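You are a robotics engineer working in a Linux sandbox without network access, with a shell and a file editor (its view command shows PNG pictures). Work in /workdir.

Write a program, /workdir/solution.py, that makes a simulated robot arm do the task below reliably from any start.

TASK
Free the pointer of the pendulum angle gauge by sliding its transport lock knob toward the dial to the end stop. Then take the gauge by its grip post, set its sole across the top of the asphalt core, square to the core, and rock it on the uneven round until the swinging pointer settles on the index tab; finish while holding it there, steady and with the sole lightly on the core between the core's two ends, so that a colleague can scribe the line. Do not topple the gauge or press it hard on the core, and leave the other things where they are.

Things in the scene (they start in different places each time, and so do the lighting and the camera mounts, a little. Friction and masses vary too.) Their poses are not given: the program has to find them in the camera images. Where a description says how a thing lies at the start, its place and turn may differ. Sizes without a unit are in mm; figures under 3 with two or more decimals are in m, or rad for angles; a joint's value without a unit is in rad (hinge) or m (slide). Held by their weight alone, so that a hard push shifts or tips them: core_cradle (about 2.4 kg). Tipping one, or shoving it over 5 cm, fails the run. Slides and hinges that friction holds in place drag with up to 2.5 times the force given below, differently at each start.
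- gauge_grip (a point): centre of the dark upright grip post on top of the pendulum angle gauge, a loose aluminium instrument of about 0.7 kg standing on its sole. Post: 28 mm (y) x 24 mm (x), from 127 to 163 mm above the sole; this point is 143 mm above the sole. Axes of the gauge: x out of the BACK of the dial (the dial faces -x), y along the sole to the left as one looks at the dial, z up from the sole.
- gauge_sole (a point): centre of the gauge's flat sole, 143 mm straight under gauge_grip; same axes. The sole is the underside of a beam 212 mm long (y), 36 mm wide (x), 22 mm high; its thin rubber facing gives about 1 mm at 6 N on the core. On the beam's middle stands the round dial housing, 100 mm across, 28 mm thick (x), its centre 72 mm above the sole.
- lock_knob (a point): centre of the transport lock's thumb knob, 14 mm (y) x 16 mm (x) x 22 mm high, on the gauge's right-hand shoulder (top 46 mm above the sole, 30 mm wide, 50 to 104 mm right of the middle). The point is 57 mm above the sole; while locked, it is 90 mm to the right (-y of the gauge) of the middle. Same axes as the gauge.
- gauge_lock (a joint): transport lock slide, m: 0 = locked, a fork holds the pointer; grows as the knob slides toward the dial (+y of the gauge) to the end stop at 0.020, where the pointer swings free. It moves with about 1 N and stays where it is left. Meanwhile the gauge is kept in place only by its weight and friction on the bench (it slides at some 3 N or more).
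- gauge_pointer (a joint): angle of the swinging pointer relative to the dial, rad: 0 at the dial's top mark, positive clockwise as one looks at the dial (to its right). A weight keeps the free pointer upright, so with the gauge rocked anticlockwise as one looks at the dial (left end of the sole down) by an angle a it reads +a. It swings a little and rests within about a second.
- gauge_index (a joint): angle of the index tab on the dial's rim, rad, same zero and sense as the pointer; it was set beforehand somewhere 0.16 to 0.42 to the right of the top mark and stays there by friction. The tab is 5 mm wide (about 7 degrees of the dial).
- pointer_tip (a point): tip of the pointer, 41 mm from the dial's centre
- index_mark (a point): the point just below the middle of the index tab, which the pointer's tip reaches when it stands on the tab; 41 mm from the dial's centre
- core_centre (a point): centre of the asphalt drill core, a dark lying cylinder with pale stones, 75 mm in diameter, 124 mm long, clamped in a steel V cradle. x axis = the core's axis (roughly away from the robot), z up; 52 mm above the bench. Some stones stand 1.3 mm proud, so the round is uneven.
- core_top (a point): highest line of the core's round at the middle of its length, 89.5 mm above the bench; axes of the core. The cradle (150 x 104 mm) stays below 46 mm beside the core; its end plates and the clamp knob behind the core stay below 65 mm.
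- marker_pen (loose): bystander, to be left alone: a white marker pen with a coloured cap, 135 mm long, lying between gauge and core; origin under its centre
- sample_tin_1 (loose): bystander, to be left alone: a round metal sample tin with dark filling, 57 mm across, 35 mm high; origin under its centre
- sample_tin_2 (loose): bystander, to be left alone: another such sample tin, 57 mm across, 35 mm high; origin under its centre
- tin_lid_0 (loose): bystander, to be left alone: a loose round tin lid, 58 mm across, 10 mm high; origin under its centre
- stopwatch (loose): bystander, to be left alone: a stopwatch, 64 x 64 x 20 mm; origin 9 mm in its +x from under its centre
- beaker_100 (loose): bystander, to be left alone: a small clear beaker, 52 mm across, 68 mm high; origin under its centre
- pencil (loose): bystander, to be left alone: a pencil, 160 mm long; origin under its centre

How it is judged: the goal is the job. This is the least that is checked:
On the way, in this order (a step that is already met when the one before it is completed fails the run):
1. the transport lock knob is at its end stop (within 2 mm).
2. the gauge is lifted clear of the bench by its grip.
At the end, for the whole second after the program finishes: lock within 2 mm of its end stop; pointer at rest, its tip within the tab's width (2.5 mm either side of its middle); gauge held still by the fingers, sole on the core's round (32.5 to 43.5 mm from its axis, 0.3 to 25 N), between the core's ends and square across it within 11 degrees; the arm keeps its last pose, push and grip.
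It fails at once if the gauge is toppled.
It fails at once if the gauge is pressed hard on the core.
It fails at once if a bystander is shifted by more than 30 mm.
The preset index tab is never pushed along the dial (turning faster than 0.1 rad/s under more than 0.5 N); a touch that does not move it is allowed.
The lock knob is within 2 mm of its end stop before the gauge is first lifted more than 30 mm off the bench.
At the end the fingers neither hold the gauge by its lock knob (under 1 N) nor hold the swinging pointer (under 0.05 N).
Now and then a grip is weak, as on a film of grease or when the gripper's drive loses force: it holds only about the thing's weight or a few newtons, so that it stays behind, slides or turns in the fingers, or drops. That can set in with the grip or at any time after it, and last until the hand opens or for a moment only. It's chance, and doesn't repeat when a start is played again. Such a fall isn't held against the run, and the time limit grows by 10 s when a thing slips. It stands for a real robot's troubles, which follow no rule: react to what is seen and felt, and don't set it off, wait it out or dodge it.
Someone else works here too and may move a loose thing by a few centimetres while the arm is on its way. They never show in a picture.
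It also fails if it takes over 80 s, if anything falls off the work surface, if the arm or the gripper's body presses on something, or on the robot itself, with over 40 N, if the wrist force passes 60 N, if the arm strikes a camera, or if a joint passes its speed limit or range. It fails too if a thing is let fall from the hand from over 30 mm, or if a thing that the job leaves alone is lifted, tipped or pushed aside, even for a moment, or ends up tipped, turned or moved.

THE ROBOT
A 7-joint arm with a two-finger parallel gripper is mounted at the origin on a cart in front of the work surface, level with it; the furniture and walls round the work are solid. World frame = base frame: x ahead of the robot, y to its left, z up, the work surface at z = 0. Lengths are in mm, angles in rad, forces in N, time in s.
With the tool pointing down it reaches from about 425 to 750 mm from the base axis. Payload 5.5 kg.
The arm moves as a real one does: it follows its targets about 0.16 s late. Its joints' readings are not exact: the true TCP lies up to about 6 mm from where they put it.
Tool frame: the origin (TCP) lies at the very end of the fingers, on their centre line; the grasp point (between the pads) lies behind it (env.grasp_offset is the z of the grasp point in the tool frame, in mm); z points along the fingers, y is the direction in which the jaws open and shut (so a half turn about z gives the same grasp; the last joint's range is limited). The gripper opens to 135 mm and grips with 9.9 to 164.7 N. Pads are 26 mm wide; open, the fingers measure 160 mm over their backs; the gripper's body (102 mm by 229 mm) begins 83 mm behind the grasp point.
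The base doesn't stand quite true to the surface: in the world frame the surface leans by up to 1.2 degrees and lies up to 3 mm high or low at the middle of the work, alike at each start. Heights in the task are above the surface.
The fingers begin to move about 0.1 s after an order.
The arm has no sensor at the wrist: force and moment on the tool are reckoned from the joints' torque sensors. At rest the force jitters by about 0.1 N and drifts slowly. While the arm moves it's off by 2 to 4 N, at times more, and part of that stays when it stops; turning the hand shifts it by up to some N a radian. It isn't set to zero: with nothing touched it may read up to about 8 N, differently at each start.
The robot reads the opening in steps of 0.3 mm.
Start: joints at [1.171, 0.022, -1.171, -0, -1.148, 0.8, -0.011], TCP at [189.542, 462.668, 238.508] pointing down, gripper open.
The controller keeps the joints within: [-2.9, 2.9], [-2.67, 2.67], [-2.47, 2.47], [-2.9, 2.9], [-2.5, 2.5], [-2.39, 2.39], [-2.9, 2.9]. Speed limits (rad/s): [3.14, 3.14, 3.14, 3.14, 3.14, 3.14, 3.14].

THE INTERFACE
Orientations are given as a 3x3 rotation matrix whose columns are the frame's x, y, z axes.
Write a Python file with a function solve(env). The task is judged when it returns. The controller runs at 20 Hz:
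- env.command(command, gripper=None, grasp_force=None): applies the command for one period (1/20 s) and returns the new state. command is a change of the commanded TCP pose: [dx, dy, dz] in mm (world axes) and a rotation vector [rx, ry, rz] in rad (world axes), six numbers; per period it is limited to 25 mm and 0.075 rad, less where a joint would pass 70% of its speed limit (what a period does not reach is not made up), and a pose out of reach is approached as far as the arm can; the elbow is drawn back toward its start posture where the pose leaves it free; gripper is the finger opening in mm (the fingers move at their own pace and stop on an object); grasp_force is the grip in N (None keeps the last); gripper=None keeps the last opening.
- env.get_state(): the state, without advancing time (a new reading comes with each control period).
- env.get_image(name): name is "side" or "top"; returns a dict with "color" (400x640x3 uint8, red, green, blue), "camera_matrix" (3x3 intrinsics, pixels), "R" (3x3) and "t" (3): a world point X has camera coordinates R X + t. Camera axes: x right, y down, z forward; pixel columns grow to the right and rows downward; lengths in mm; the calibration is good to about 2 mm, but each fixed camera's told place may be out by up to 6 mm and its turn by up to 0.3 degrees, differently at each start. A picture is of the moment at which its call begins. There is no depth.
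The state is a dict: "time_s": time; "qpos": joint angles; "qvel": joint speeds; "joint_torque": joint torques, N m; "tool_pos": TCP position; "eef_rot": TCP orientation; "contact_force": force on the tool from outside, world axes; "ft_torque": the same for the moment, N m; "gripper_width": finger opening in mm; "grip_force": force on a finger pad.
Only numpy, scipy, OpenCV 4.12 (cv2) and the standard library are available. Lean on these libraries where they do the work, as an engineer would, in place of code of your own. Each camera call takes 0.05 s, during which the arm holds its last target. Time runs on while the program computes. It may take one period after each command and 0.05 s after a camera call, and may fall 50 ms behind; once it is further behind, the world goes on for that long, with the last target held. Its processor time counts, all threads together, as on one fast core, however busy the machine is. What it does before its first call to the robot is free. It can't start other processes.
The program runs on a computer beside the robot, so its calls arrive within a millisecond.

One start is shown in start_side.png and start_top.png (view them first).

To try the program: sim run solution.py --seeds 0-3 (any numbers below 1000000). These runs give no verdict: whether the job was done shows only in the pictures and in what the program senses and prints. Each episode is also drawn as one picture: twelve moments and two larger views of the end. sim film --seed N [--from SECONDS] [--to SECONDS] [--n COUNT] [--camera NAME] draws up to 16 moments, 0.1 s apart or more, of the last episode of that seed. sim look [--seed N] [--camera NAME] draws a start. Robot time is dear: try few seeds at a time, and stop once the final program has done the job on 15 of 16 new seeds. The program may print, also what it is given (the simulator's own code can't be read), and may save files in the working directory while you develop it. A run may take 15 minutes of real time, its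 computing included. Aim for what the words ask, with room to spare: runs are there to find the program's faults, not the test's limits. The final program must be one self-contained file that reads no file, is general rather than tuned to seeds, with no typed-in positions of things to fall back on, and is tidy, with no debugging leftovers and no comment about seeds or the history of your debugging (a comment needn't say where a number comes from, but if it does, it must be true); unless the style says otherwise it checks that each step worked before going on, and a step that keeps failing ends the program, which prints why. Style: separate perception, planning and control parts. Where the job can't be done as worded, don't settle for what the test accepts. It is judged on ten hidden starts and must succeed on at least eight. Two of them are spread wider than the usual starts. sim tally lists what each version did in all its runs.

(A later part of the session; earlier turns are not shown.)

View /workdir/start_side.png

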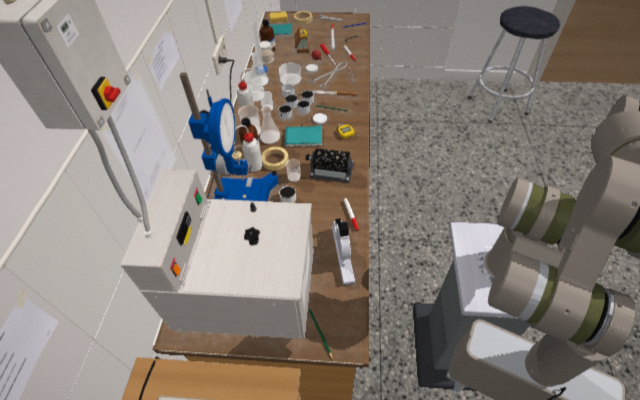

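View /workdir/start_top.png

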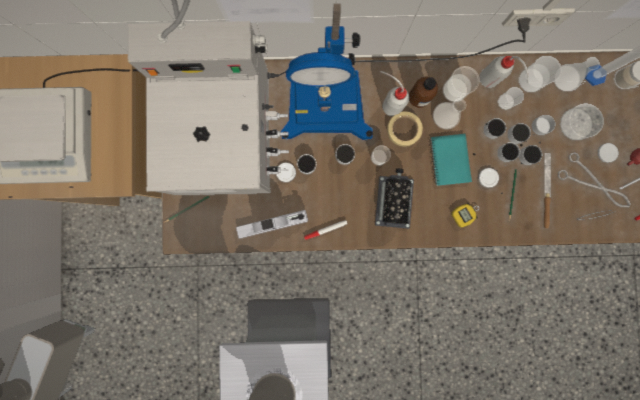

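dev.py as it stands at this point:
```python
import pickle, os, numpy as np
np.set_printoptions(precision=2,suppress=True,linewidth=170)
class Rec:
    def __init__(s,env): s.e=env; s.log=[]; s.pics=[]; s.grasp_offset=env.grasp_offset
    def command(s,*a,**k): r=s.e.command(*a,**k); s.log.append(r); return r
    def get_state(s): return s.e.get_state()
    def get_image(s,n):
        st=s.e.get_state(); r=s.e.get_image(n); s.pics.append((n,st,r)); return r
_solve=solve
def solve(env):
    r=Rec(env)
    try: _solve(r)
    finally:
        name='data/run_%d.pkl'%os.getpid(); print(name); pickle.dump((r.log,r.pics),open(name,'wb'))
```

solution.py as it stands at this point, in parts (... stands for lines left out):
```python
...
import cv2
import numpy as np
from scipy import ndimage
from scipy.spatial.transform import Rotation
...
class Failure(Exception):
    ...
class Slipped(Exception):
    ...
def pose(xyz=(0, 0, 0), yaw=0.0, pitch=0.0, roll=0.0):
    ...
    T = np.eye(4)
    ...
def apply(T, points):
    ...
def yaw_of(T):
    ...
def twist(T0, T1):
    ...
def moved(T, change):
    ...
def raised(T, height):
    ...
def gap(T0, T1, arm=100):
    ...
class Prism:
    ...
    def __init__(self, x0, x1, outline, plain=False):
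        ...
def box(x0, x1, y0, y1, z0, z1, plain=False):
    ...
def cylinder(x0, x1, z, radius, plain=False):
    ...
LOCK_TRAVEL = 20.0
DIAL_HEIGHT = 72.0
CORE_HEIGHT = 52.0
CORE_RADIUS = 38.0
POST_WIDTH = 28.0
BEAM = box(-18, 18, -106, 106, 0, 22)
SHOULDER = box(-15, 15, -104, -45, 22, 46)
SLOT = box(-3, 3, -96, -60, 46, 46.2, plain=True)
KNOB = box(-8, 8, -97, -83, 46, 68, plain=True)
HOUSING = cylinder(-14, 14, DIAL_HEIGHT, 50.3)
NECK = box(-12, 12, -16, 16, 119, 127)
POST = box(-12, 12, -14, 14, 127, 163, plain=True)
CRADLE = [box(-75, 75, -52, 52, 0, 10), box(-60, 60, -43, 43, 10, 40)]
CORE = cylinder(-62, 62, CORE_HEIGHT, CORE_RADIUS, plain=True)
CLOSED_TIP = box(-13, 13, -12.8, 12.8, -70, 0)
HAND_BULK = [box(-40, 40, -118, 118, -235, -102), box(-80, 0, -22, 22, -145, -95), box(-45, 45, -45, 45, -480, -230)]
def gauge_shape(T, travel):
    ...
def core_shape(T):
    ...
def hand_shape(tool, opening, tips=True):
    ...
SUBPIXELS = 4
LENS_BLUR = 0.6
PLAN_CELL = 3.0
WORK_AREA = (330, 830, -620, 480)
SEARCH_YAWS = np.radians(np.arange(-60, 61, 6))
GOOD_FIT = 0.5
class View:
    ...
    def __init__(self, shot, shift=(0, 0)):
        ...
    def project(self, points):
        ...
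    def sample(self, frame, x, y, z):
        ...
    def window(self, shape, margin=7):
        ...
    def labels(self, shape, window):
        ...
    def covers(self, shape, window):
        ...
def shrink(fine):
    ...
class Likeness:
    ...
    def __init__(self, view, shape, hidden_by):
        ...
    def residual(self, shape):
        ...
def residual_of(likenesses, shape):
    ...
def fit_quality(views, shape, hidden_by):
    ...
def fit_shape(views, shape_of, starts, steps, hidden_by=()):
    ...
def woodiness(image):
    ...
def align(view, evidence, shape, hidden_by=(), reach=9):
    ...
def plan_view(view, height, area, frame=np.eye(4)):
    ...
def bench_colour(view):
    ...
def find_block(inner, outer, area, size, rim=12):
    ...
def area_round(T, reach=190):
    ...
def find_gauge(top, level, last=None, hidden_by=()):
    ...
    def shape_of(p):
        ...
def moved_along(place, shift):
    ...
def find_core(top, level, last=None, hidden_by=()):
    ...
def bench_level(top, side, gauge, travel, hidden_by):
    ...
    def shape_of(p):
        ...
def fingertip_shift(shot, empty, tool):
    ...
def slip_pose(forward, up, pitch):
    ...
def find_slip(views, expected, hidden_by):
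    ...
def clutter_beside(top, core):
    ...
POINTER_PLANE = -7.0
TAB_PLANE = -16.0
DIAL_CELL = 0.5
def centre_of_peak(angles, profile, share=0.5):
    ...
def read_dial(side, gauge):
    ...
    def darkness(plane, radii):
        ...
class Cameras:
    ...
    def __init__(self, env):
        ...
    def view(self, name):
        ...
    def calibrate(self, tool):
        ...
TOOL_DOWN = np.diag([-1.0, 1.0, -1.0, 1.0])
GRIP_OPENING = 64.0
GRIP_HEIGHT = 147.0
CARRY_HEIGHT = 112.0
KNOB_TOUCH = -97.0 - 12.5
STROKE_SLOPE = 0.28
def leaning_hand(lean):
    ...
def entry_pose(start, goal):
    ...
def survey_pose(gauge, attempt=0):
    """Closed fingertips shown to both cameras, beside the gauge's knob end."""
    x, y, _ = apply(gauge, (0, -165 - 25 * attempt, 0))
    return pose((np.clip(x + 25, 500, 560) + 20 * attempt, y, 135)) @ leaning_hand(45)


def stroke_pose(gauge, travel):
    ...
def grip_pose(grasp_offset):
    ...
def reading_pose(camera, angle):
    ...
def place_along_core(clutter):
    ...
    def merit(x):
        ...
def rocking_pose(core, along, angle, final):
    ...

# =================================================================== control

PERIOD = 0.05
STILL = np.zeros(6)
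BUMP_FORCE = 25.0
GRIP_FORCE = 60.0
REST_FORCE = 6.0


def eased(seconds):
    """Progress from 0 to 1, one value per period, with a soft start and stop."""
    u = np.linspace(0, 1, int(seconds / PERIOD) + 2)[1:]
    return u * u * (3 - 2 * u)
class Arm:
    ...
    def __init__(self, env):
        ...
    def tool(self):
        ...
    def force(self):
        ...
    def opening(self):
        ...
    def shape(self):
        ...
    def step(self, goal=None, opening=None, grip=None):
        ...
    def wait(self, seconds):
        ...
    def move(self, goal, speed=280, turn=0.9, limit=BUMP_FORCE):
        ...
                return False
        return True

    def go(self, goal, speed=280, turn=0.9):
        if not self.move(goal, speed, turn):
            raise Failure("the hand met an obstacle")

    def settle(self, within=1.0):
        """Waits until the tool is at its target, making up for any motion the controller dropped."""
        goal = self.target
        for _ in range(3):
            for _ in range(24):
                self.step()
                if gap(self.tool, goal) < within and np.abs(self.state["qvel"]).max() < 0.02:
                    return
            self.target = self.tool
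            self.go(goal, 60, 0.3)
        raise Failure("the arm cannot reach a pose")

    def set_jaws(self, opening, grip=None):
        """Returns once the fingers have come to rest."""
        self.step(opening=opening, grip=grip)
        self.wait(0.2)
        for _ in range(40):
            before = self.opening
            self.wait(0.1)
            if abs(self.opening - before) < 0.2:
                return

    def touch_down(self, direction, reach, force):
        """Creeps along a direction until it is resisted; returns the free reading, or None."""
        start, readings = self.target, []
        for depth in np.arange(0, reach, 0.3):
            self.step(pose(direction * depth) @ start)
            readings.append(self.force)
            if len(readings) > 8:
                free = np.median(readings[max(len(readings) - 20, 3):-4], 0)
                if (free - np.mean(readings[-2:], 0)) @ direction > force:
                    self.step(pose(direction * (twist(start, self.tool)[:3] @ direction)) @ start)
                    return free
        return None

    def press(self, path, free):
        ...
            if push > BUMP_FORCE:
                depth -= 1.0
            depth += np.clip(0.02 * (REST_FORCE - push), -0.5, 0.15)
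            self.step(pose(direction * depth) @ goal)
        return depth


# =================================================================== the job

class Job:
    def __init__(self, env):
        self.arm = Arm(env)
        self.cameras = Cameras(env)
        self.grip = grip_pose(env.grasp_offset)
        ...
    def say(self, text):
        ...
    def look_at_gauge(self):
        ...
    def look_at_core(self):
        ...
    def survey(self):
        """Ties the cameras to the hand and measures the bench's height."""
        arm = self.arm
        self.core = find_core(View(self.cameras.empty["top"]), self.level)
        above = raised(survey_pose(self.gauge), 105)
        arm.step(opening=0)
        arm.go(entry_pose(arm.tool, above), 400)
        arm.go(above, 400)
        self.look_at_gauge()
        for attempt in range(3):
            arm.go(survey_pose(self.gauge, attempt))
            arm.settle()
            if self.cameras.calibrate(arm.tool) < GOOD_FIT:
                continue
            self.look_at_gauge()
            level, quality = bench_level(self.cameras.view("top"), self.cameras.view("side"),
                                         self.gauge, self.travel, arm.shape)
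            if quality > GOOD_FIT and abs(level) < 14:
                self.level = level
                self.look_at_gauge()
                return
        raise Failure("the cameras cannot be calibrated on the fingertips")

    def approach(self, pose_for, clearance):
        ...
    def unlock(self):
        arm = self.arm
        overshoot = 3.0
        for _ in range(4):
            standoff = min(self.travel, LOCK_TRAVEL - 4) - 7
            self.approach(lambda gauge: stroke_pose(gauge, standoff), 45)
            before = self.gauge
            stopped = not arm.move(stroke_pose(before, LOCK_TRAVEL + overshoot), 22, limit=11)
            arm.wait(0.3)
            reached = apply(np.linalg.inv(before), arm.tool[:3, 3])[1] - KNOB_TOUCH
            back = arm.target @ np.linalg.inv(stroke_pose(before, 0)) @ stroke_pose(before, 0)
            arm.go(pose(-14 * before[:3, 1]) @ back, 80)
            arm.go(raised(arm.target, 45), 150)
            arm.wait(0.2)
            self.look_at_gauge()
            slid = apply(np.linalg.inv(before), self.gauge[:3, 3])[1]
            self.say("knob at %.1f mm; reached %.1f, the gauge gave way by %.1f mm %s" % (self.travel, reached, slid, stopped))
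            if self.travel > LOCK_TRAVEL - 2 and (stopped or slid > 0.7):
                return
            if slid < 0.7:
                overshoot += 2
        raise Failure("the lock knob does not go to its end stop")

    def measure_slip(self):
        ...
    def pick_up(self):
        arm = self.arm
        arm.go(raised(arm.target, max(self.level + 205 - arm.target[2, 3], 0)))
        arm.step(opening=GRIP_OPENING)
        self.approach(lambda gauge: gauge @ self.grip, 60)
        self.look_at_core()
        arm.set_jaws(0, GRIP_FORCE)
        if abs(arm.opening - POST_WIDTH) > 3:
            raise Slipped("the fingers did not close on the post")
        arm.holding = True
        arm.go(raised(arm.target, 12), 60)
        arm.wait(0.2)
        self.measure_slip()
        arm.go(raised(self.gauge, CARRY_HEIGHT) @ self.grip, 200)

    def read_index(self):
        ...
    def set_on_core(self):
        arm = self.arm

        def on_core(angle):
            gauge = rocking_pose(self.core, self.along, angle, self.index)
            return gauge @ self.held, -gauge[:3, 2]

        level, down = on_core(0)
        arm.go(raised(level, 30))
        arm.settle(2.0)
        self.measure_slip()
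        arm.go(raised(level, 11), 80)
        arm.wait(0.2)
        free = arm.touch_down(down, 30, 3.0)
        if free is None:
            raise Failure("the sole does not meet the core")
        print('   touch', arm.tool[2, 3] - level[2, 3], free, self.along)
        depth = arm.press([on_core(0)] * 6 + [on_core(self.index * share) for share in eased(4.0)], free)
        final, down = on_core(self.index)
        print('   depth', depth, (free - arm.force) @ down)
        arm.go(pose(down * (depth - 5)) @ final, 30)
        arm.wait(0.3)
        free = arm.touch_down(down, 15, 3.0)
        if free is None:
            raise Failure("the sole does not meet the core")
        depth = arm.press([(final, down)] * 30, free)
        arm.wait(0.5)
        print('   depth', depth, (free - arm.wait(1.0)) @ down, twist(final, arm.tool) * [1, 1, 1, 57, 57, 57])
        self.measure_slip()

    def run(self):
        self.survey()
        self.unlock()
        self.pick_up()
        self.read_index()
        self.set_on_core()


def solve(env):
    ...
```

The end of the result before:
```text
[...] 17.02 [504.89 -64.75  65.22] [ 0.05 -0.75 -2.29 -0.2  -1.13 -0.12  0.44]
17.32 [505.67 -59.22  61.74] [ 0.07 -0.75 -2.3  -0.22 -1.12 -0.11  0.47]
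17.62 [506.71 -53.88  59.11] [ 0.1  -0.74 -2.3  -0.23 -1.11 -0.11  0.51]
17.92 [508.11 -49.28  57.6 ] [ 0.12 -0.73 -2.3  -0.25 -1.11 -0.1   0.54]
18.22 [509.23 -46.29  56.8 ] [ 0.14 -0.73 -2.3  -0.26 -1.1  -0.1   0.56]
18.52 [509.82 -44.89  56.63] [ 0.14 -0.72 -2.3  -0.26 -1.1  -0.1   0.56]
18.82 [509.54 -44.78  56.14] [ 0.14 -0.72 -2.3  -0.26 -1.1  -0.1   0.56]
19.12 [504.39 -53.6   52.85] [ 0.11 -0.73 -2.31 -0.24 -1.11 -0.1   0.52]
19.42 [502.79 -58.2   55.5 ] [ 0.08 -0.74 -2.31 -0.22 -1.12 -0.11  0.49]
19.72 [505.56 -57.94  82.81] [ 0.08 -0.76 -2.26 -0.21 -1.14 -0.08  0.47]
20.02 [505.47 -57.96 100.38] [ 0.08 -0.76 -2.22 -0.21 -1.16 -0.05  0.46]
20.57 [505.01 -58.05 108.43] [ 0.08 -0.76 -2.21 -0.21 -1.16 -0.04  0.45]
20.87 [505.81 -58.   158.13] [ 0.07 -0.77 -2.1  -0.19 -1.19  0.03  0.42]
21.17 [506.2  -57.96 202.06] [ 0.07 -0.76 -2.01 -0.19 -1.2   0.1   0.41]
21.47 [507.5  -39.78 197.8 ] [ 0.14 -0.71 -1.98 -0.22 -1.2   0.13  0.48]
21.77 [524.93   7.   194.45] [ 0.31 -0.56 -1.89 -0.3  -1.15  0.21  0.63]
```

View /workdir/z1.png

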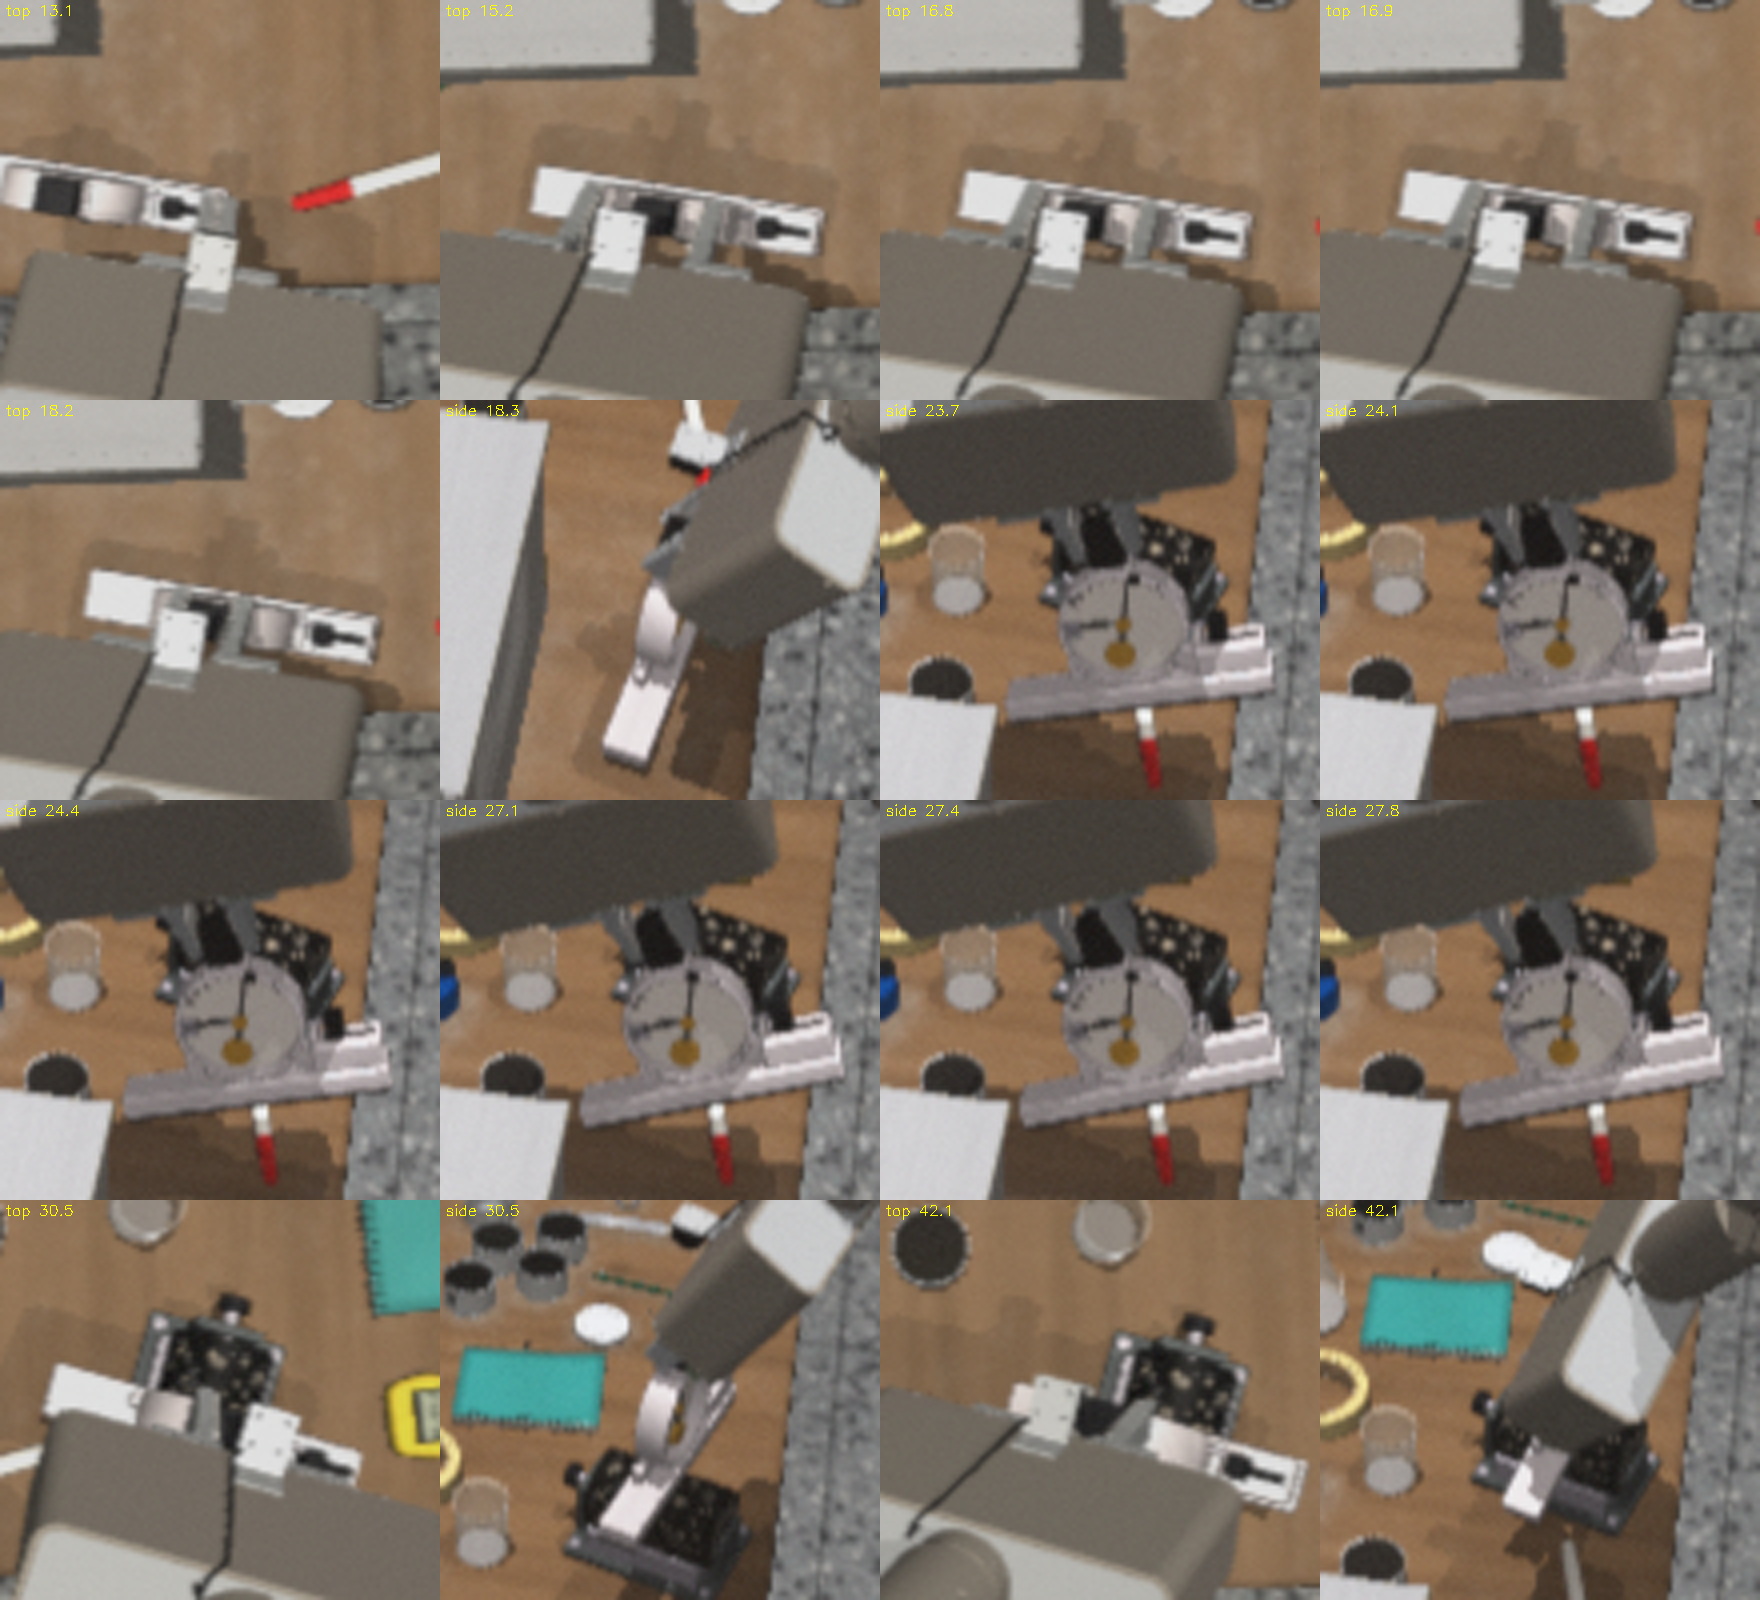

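```bash
cd /workdir; python3 - <<'E'
s=open('solution.py').read()
def rep(a,b,new):
    global s
    i=s.index(a); j=s.index(b,i); s=s[:i]+new+s[j:]
rep("    def settle(self","    def set_jaws",'''    def settle(self, within=1.5):
        """Gives the joints, which stick a little, time to bring the tool to its target."""
        goal = self.target
        for _ in range(2):
            for _ in range(20):
                self.step()
                if gap(self.tool, goal) < within and np.abs(self.state["qvel"]).max() < 0.03:
                    return
            if gap(self.tool, goal) < 6:
                return
            print('   RETARGET', twist(self.tool, goal))
            self.target = self.tool
            self.go(goal, 60, 0.3)
        raise Failure("the arm cannot reach a pose")

''')
rep("    def touch_down","# =================================================================== the job",'''    def touch_down(self, direction, reach):
        """Creeps along a direction until it is resisted; returns the free force reading, or None."""
        start, readings = self.target, []
        for depth in np.arange(0, reach, 0.25):
            self.step(pose(direction * depth) @ start)
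            readings.append(self.force)
            if len(readings) > 8:
                free = np.median(readings[max(len(readings) - 24, 0):-5], 0)
                if (free - np.mean(readings[-2:], 0)) @ direction > 3.5:
                    self.step(pose(direction * (depth - 0.75)) @ start)
                    return free
        return None

    def press(self, path, free):
        """Follows (pose, direction) pairs, yielding along the direction to keep a light push."""
        depth = twist(path[0][0], self.target)[:3] @ path[0][1]
        for goal, direction in path:
            excess = (free - self.force) @ direction - REST_FORCE
            depth -= 0.008 * excess + 0.03 * max(excess - 7, 0)
            self.step(pose(direction * depth) @ goal)

    def rest(self, direction, free, seconds):
        """Trims the push until it stays light and steady by itself; returns it, or None."""
        pushes = []
        for _ in range(round(seconds / PERIOD)):
            push = (free - self.force) @ direction
            if abs(push - REST_FORCE) > 3.5:
                pushes.clear()
                self.press([(self.target, direction)], free)
                continue
            self.step()
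            pushes.append(push)
            if len(pushes) >= 30 and np.ptp(pushes[-30:]) < 2.0:
                return push
        return None


''')
s=s.replace("REST_FORCE = 6.0","REST_FORCE = 7.5")
s=s.replace('''            back = arm.target @ np.linalg.inv(stroke_pose(before, 0)) @ stroke_pose(before, 0)
            arm.go(pose(-14 * before[:3, 1]) @ back, 80)
            arm.go(raised(arm.target, 45), 150)
''','''            arm.go(pose(-24 * before[:3, 1]) @ raised(arm.target, 16), 100)
            arm.go(raised(arm.target, 35), 150)
''')
s=s.replace('''        above = raised(survey_pose(self.gauge), 105)
''','''        above = pose(survey_pose(self.gauge)[:3, 3] + (0, 0, 105)) @ leaning_hand(30)
''').replace("arm.go(above, 400)","arm.go(above, 330)")
s=s.replace("(np.clip(x + 25, 500, 560) + 20 * attempt, y, 135)) @ leaning_hand(45)","(np.clip(x + 25, 530, 560) + 20 * attempt, y, 135)) @ leaning_hand(43)")
s=s.replace('''        arm.holding = True
''','''        arm.holding = True
        print('   grip', twist(self.gauge @ self.grip, arm.tool))
''')
rep("        free = arm.touch_down(down, 30, 3.0)","    def run(self)",'''        free = arm.touch_down(down, 30)
        if free is None:
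            raise Failure("the sole does not meet the core")
        print('   touch', arm.tool[2, 3] - level[2, 3], free, self.along)
        arm.press([on_core(0)] * 6 + [on_core(self.index * share) for share in eased(3.5)], free)
        final, down = on_core(self.index)
        arm.go(pose(-6 * down) @ arm.target, 30)
        arm.wait(0.4)
        free = arm.touch_down(down, 15)
        if free is None:
            raise Failure("the sole does not meet the core")
        self.say('touch')
        push = arm.rest(down, free, 10)
        self.say('rest %s' % push)
        print('   end', twist(final, arm.tool) * [1, 1, 1, 57, 57, 57])
        self.measure_slip()

''')
open('solution.py','w').write(s)
s=open('dev.py').read()
s=s.replace("    try: _solve(r)\n","""    try:
        _solve(r)
        if r.log:
            f0=r.get_state()['contact_force']; o=[]
            for i in range(24):
                env.get_image('top'); st=env.get_state(); o.append(st['contact_force'][2]-f0[2])
            print('   after %.2f..%.2f'%(min(o),max(o)), 'min grip', min([s['grip_force'] for s in r.log[-250:]]))
""").replace("r=s.e.command(*a,**k);","r=s.e.command(*a,**k); r['cmd']=a[0];")
open('dev.py','w').write(s)
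E
cat solution.py dev.py > r.py; sim run r.py --seeds 0-3,5-8 > out; grep -v "gauge \[\|core \[" out
```

```text
seed 0: ran (45.22 s, 1.92 s of it while the program computed)
  peaks (forces smoothed over 0.04 s; joint_speed as a share of its limit): {'wrist_N': 9.6, 'joint_speed': 0.67}
  printed:
       tip [ 0.82 -0.12] 0.9397632968772287
       tip [2.   1.66] 0.7279001615636379
       level [532.74  38.59  -3.4   -0.32] 0.8816760419404432
     13.3 s  knob at 19.8 mm; reached 23.1, the gauge gave way by 2.3 mm False
       grip [ 1.14 -0.22  0.63 -0.   -0.    0.01]
       slip [-7.51 -2.55 -3.26] 0.8012909075192992
       dial [0.67 1.7 ] 27.06808087917297 needle 0.265 weight 0.268 tab 0.302 1.1079392
       dial [0.47 1.95] 27.51448386312567 needle 0.275 weight 0.278 tab 0.296 1.010385
       dial [0.52 1.97] 27.407307032179787 needle 0.262 weight 0.278 tab 0.301 1.0610456
     24.8 s  rocked 0.290: pointer 0.270, tab 0.301
       slip [-2.92 -9.94  0.94] 0.9033814758675246
       touch 4.4899394685257334 [ 8.2  -2.75 -8.69] 0
     36.9 s  touch
     42.5 s  rest 10.467945034733786
       end [ 0.4   1.06  3.28  0.04 -0.09  0.23]
       slip [-4.25 -6.69 -0.16] 0.8356663449317825
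       after -0.02..0.44 min grip 59.99311923980713
    data/run_1493.pkl
seed 1: ran (49.16 s, 1.76 s of it while the program computed)
  peaks (forces smoothed over 0.04 s; joint_speed as a share of its limit): {'wrist_N': 14.42, 'joint_speed': 0.36}
  printed:
       tip [-0.9   2.26] 0.9596928241488072
       tip [ 1.24 -1.66] 0.9631345732903357
       level [509.25 160.5   -4.31   0.01] 0.8197494914448848
     12.1 s  knob at 24.0 mm; reached 23.3, the gauge gave way by 3.1 mm False
       grip [ 0.98 -0.48  0.83 -0.   -0.    0.  ]
       slip [-1.41 -2.91 -0.31] 0.7492025795170887
       dial [-0.01  0.3 ] 27.655479174124814 needle 0.273 weight 0.273 tab 0.305 1.0026503
       dial [-0.22 -0.  ] 27.005652896950956 needle 0.270 weight 0.275 tab 0.299 1.0153451
       dial [0.05 0.49] 27.43962703967546 needle 0.284 weight 0.272 tab 0.303 1.0122054
     24.3 s  rocked 0.290: pointer 0.278, tab 0.303
       slip [-3.69 -7.58  0.53] 0.7875168211744832
       touch 4.35438239623366 [ -7.    -1.99 -10.92] -30
     36.4 s  touch
     46.4 s  rest None
       end [ 0.84  0.93  2.7  -0.03 -0.15  0.05]
       slip [-5.42 -2.83 -0.14] 0.7576964097872066
       after 0.04..4.30 min grip 59.99232888221741
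    data/run_1491.pkl
seed 2: ran (51.63 s, 1.82 s of it while the program computed)
  peaks (forces smoothed over 0.04 s; joint_speed as a share of its limit): {'wrist_N': 12.59, 'joint_speed': 0.41}; upsets: ['angle_gauge was moved 19 mm at 6.5 s']
  printed:
       tip [ 0.49 -0.66] 0.9118476422339321
       tip [-1.01  1.57] 0.9433369598932925
       level [549.27  58.26  -2.19  -0.1 ] 0.8879006975987798
     13.7 s  knob at 21.2 mm; reached 23.2, the gauge gave way by 2.0 mm False
       grip [ 1.12  0.33  0.58 -0.   -0.   -0.01]
       slip [ 2.   -1.78  0.85] 0.8946272358456259
       dial [ 2.28 -0.09] 27.549192993018067 needle 0.278 weight 0.280 tab 0.238 1.0514102
       dial [ 2.25 -0.14] 27.613955308552384 needle 0.270 weight 0.280 tab 0.233 1.1168098
       dial [2.47 0.07] 27.47212152294753 needle 0.298 weight 0.280 tab 0.239 1.1016836
     25.2 s  rocked 0.290: pointer 0.289, tab 0.239
       dial [2.22 0.19] 27.636961200249903 needle 0.239 weight 0.231 tab 0.229 1.198555
       dial [2.31 0.23] 27.782710370392024 needle 0.244 weight 0.233 tab 0.237 1.2542472
       dial [2.33 0.05] 27.496220063994617 needle 0.240 weight 0.233 tab 0.235 1.2575474
     26.9 s  rocked 0.239: pointer 0.237, tab 0.235
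       slip [ -1.1  -11.45  -0.03] 0.8391747543117817
       touch 4.217132644078134 [ -3.14  -1.84 -11.86] 12
     38.8 s  touch
     48.8 s  rest 6.6685285897638265
       end [ 0.92  1.11  4.76 -0.05 -0.1   0.03]
       slip [-14.77 -12.09  -6.79] 0.7997844306031338
       after -0.08..0.29 min grip 59.988951086997986
    data/run_1494.pkl
seed 3: ran (31.93 s, 1.33 s of it while the program computed)
  peaks (forces smoothed over 0.04 s; joint_speed as a share of its limit): {'wrist_N': 19.76, 'joint_speed': 0.34}; upsets: ['angle_gauge was moved 25 mm at 3.3 s']
  printed:
       tip [2.7  1.43] 0.8197335930475724
       tip [ 1.25 -1.11] 0.7912422630173055
       level [519.62  -1.87  -2.6    0.03] 0.8090990371805186
     12.9 s  knob at 21.2 mm; reached 23.2, the gauge gave way by 2.6 mm False
       grip [ 0.34  0.31  0.69 -0.   -0.   -0.01]
       slip [  8.65 -23.06  17.12] 0.8155559658028506
       dial [ -0.15 -16.48] 24.656085190575123 needle 0.268 weight 0.280 tab 0.380 0.5087528
       dial [  0.3  -15.79] 25.263521170188692 needle 0.309 weight 0.256 tab 0.386 0.38142014
       dial [  0.19 -16.65] 24.253029452704236 needle 0.280 weight 0.261 tab 0.365 0.48949575
     24.1 s  rocked 0.290: pointer 0.270, tab 0.365
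       dial [ -0.19 -16.46] 24.769847710910216 needle 0.356 weight 0.354 tab 0.369 0.48402452
       dial [  0.09 -16.27] 24.753645006041534 needle 0.376 weight 0.333 tab 0.372 0.43986368
       dial [ -0.27 -16.46] 24.48375630729103 needle 0.365 weight 0.343 tab 0.361 0.54386044
     25.9 s  rocked 0.365: pointer 0.354, tab 0.361
       slip [ -3.62 -18.14  -0.78] 0.6584266427330843
    Stopped: the hand met an obstacle
       after -25.76..-10.44 min grip 0.0
    data/run_1496.pkl
seed 5: ran (50.57 s, 1.67 s of it while the program computed)
  peaks (forces smoothed over 0.04 s; joint_speed as a share of its limit): {'wrist_N': 12.49, 'joint_speed': 0.37}
  printed:
       tip [1.66 1.23] 0.8697303531120152
       tip [ 1.06 -1.  ] 0.8098154252510156
       level [499.76 143.07  -4.01  -0.03] 0.8143361437953893
     12.3 s  knob at 21.5 mm; reached 23.4, the gauge gave way by 2.8 mm False
       grip [ 1.52 -0.43  0.58  0.   -0.   -0.01]
       slip [-0.49 -1.18  0.49] 0.7296950571703458
       dial [ 0.87 -0.13] 26.32195549408216 needle 0.296 weight 0.281 tab 0.188 0.95801973
       dial [0.9  0.14] 27.16739377321839 needle 0.316 weight 0.263 tab 0.188 0.8964968
       dial [0.58 0.66] 27.62526039052659 needle 0.280 weight 0.286 tab 0.187 0.9782696
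     24.4 s  rocked 0.290: pointer 0.283, tab 0.187
       dial [0.59 0.38] 27.039922840180644 needle 0.210 weight 0.173 tab 0.183 1.166498
       dial [0.49 0.37] 27.23408902439446 needle 0.206 weight 0.174 tab 0.182 1.1944339
       dial [0.49 0.53] 27.425829312371054 needle 0.206 weight 0.174 tab 0.183 1.1838996
     26.2 s  rocked 0.187: pointer 0.190, tab 0.183
       slip [-4.05 -7.06 -0.58] 0.7276405297907486
       touch 4.7394481906542865 [ 0.75 -4.5  -5.43] 0
     37.8 s  touch
     47.8 s  rest None
       end [-0.43  2.29  7.34  0.08  0.06 -0.03]
       slip [-5.49 -0.26  0.11] 0.8770094458438441
       after -0.17..0.82 min grip 59.993303418159485
    data/run_1539.pkl
seed 6: ran (50.14 s, 1.89 s of it while the program computed)
  peaks (forces smoothed over 0.04 s; joint_speed as a share of its limit): {'wrist_N': 17.46, 'joint_speed': 0.48}
  printed:
       tip [1.44 1.46] 0.9054330116389404
       tip [0.78 0.78] 0.7858752924455343
       level [494.79 -81.9   -1.52  -0.34] 0.903007539736668
     13.8 s  knob at 20.0 mm; reached 23.3, the gauge gave way by 2.5 mm False
       grip [ 0.5  -0.06  0.78 -0.   -0.    0.  ]
       slip [-2.43 -2.5  -1.12] 0.8788950302870093
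       dial [-0.03  3.39] 26.846352253969968 needle 0.305 weight 0.278 tab 0.335 1.1023912
       dial [-0.04  3.34] 27.01879419531465 needle 0.313 weight 0.280 tab 0.334 1.0581579
       dial [-0.44  3.47] 27.03850509376621 needle 0.288 weight 0.302 tab 0.332 1.0263405
     24.9 s  rocked 0.290: pointer 0.295, tab 0.332
       dial [-0.4   3.68] 27.277911018876296 needle 0.329 weight 0.340 tab 0.337 1.0674877
       dial [-0.14  3.38] 26.9667688430025 needle 0.349 weight 0.336 tab 0.335 1.2371738
       dial [0.12 3.87] 27.080000134260484 needle 0.372 weight 0.309 tab 0.351 1.1521926
     26.5 s  rocked 0.332: pointer 0.340, tab 0.351
       dial [-0.24  3.41] 26.70193581722342 needle 0.366 weight 0.339 tab 0.348 1.1399064
       dial [-0.27  3.86] 27.216242180773378 needle 0.358 weight 0.347 tab 0.344 1.0934951
       dial [-0.36  3.86] 27.150354767277122 needle 0.345 weight 0.354 tab 0.342 1.0726087
     28.1 s  rocked 0.351: pointer 0.349, tab 0.342
       slip [-3.59 -2.66 -0.04] 0.8720578693258645
       touch 3.5111992923181106 [ 0.05 -0.67 -4.04] 0
     40.3 s  touch
     47.4 s  rest 10.674232150582538
       end [-1.39  0.6   2.74  0.07  0.16 -0.13]
       slip [-2.35  0.52 -0.11] 0.8523674040717162
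       after -0.04..0.24 min grip 59.99171197414398
    data/run_1542.pkl
seed 7: ran (52.18 s, 1.68 s of it while the program computed)
  peaks (forces smoothed over 0.04 s; joint_speed as a share of its limit): {'wrist_N': 22.92, 'joint_speed': 0.42}
  printed:
       tip [1.62 0.66] 0.8505128365601397
       tip [ 0.5  -0.19] 0.8487148703432584
       level [470.2  147.    -3.37   0.03] 0.8231244593388769
     13.2 s  knob at 22.5 mm; reached 23.3, the gauge gave way by 2.3 mm False
       grip [ 2.3  -1.14  0.64  0.   -0.   -0.01]
       slip [  7.38 -12.11  16.54] 0.6962901344178085
       dial [-0.07  0.46] 27.405642912229183 needle 0.285 weight 0.277 tab 0.368 0.7188091
       dial [-0.48  0.48] 27.434650557608094 needle 0.263 weight 0.285 tab 0.364 0.758307
       dial [-0.05  0.09] 27.288128209298208 needle 0.283 weight 0.275 tab 0.367 0.7319999
     25.1 s  rocked 0.290: pointer 0.279, tab 0.367
       dial [-0.04  0.26] 27.40624981083204 needle 0.370 weight 0.356 tab 0.368 0.8578086
       dial [0.19 0.27] 27.23086298850116 needle 0.363 weight 0.349 tab 0.379 0.82185173
       dial [-0.08  0.16] 27.111332157000266 needle 0.355 weight 0.370 tab 0.377 0.8196492
     26.8 s  rocked 0.367: pointer 0.362, tab 0.377
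       slip [15.93 -5.91 -5.96] 0.8219087255250188
       touch 4.741200453527512 [-1.2  -5.98 -5.85] -8
     39.5 s  touch
     49.5 s  rest None
       end [-0.24  1.91  4.44  0.01 -0.04  0.02]
       slip [-4.35 -4.36  1.08] 0.7890181859072798
       after -0.58..0.63 min grip 59.988725781440735
    data/run_1555.pkl
seed 8: ran (51.72 s, 1.82 s of it while the program computed)
  peaks (forces smoothed over 0.04 s; joint_speed as a share of its limit): {'wrist_N': 13.26, 'joint_speed': 0.42}; upsets: ['angle_gauge was moved 16 mm at 6.4 s']
  printed:
       tip [1.96 1.01] 0.9154534741543945
       tip [ 2.05 -3.24] 0.8379729314795084
       level [483.95 104.73  -0.14   0.06] 0.86847992698368
     13.2 s  knob at 20.5 mm; reached 23.3, the gauge gave way by 2.6 mm False
       grip [ 2.84 -0.65  0.83  0.   -0.   -0.02]
       slip [-3.85 -0.87 -1.52] 0.7353243416930365
       dial [ 0.43 -1.22] 26.547297422933138 needle 0.284 weight 0.268 tab 0.202 0.81600237
       dial [-0.03 -1.75] 26.832551759035137 needle 0.271 weight 0.283 tab 0.184 0.7158184
       dial [ 0.51 -0.78] 27.378686048306932 needle 0.291 weight 0.271 tab 0.202 0.79434156
     25.1 s  rocked 0.290: pointer 0.281, tab 0.202
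       dial [ 0.37 -1.03] 27.599169319904195 needle 0.225 weight 0.187 tab 0.202 0.90113354
       dial [ 0.21 -1.47] 27.043479417103665 needle 0.201 weight 0.195 tab 0.192 0.88869953
       dial [ 0.38 -1.61] 26.78914786171925 needle 0.211 weight 0.190 tab 0.197 0.84679365
     26.9 s  rocked 0.202: pointer 0.201, tab 0.197
       slip [ -2.99 -10.01   0.7 ] 0.7585741330623226
       touch 4.902307441577875 [-2.06  7.51 -9.03] 0
     39.0 s  touch
     49.0 s  rest None
       end [ 0.58  1.05  4.35 -0.04 -0.13  0.02]
       slip [-4.42 -3.31  1.13] 0.7658898393024969
       after 0.81..6.48 min grip 59.98868107795715
    data/run_1563.pkl
seed 0 drawn, picture: /workdir/pics/film_29_0.png
seed 1 drawn, picture: /workdir/pics/film_29_1.png
seed 2 drawn, picture: /workdir/pics/film_29_2.png
seed 3 drawn, picture: /workdir/pics/film_29_3.png
seed 5 drawn, picture: /workdir/pics/film_29_5.png
seed 6 drawn, picture: /workdir/pics/film_29_6.png
seed 7 drawn, picture: /workdir/pics/film_29_7.png
seed 8 drawn, picture: /workdir/pics/film_29_8.png
8 run
```

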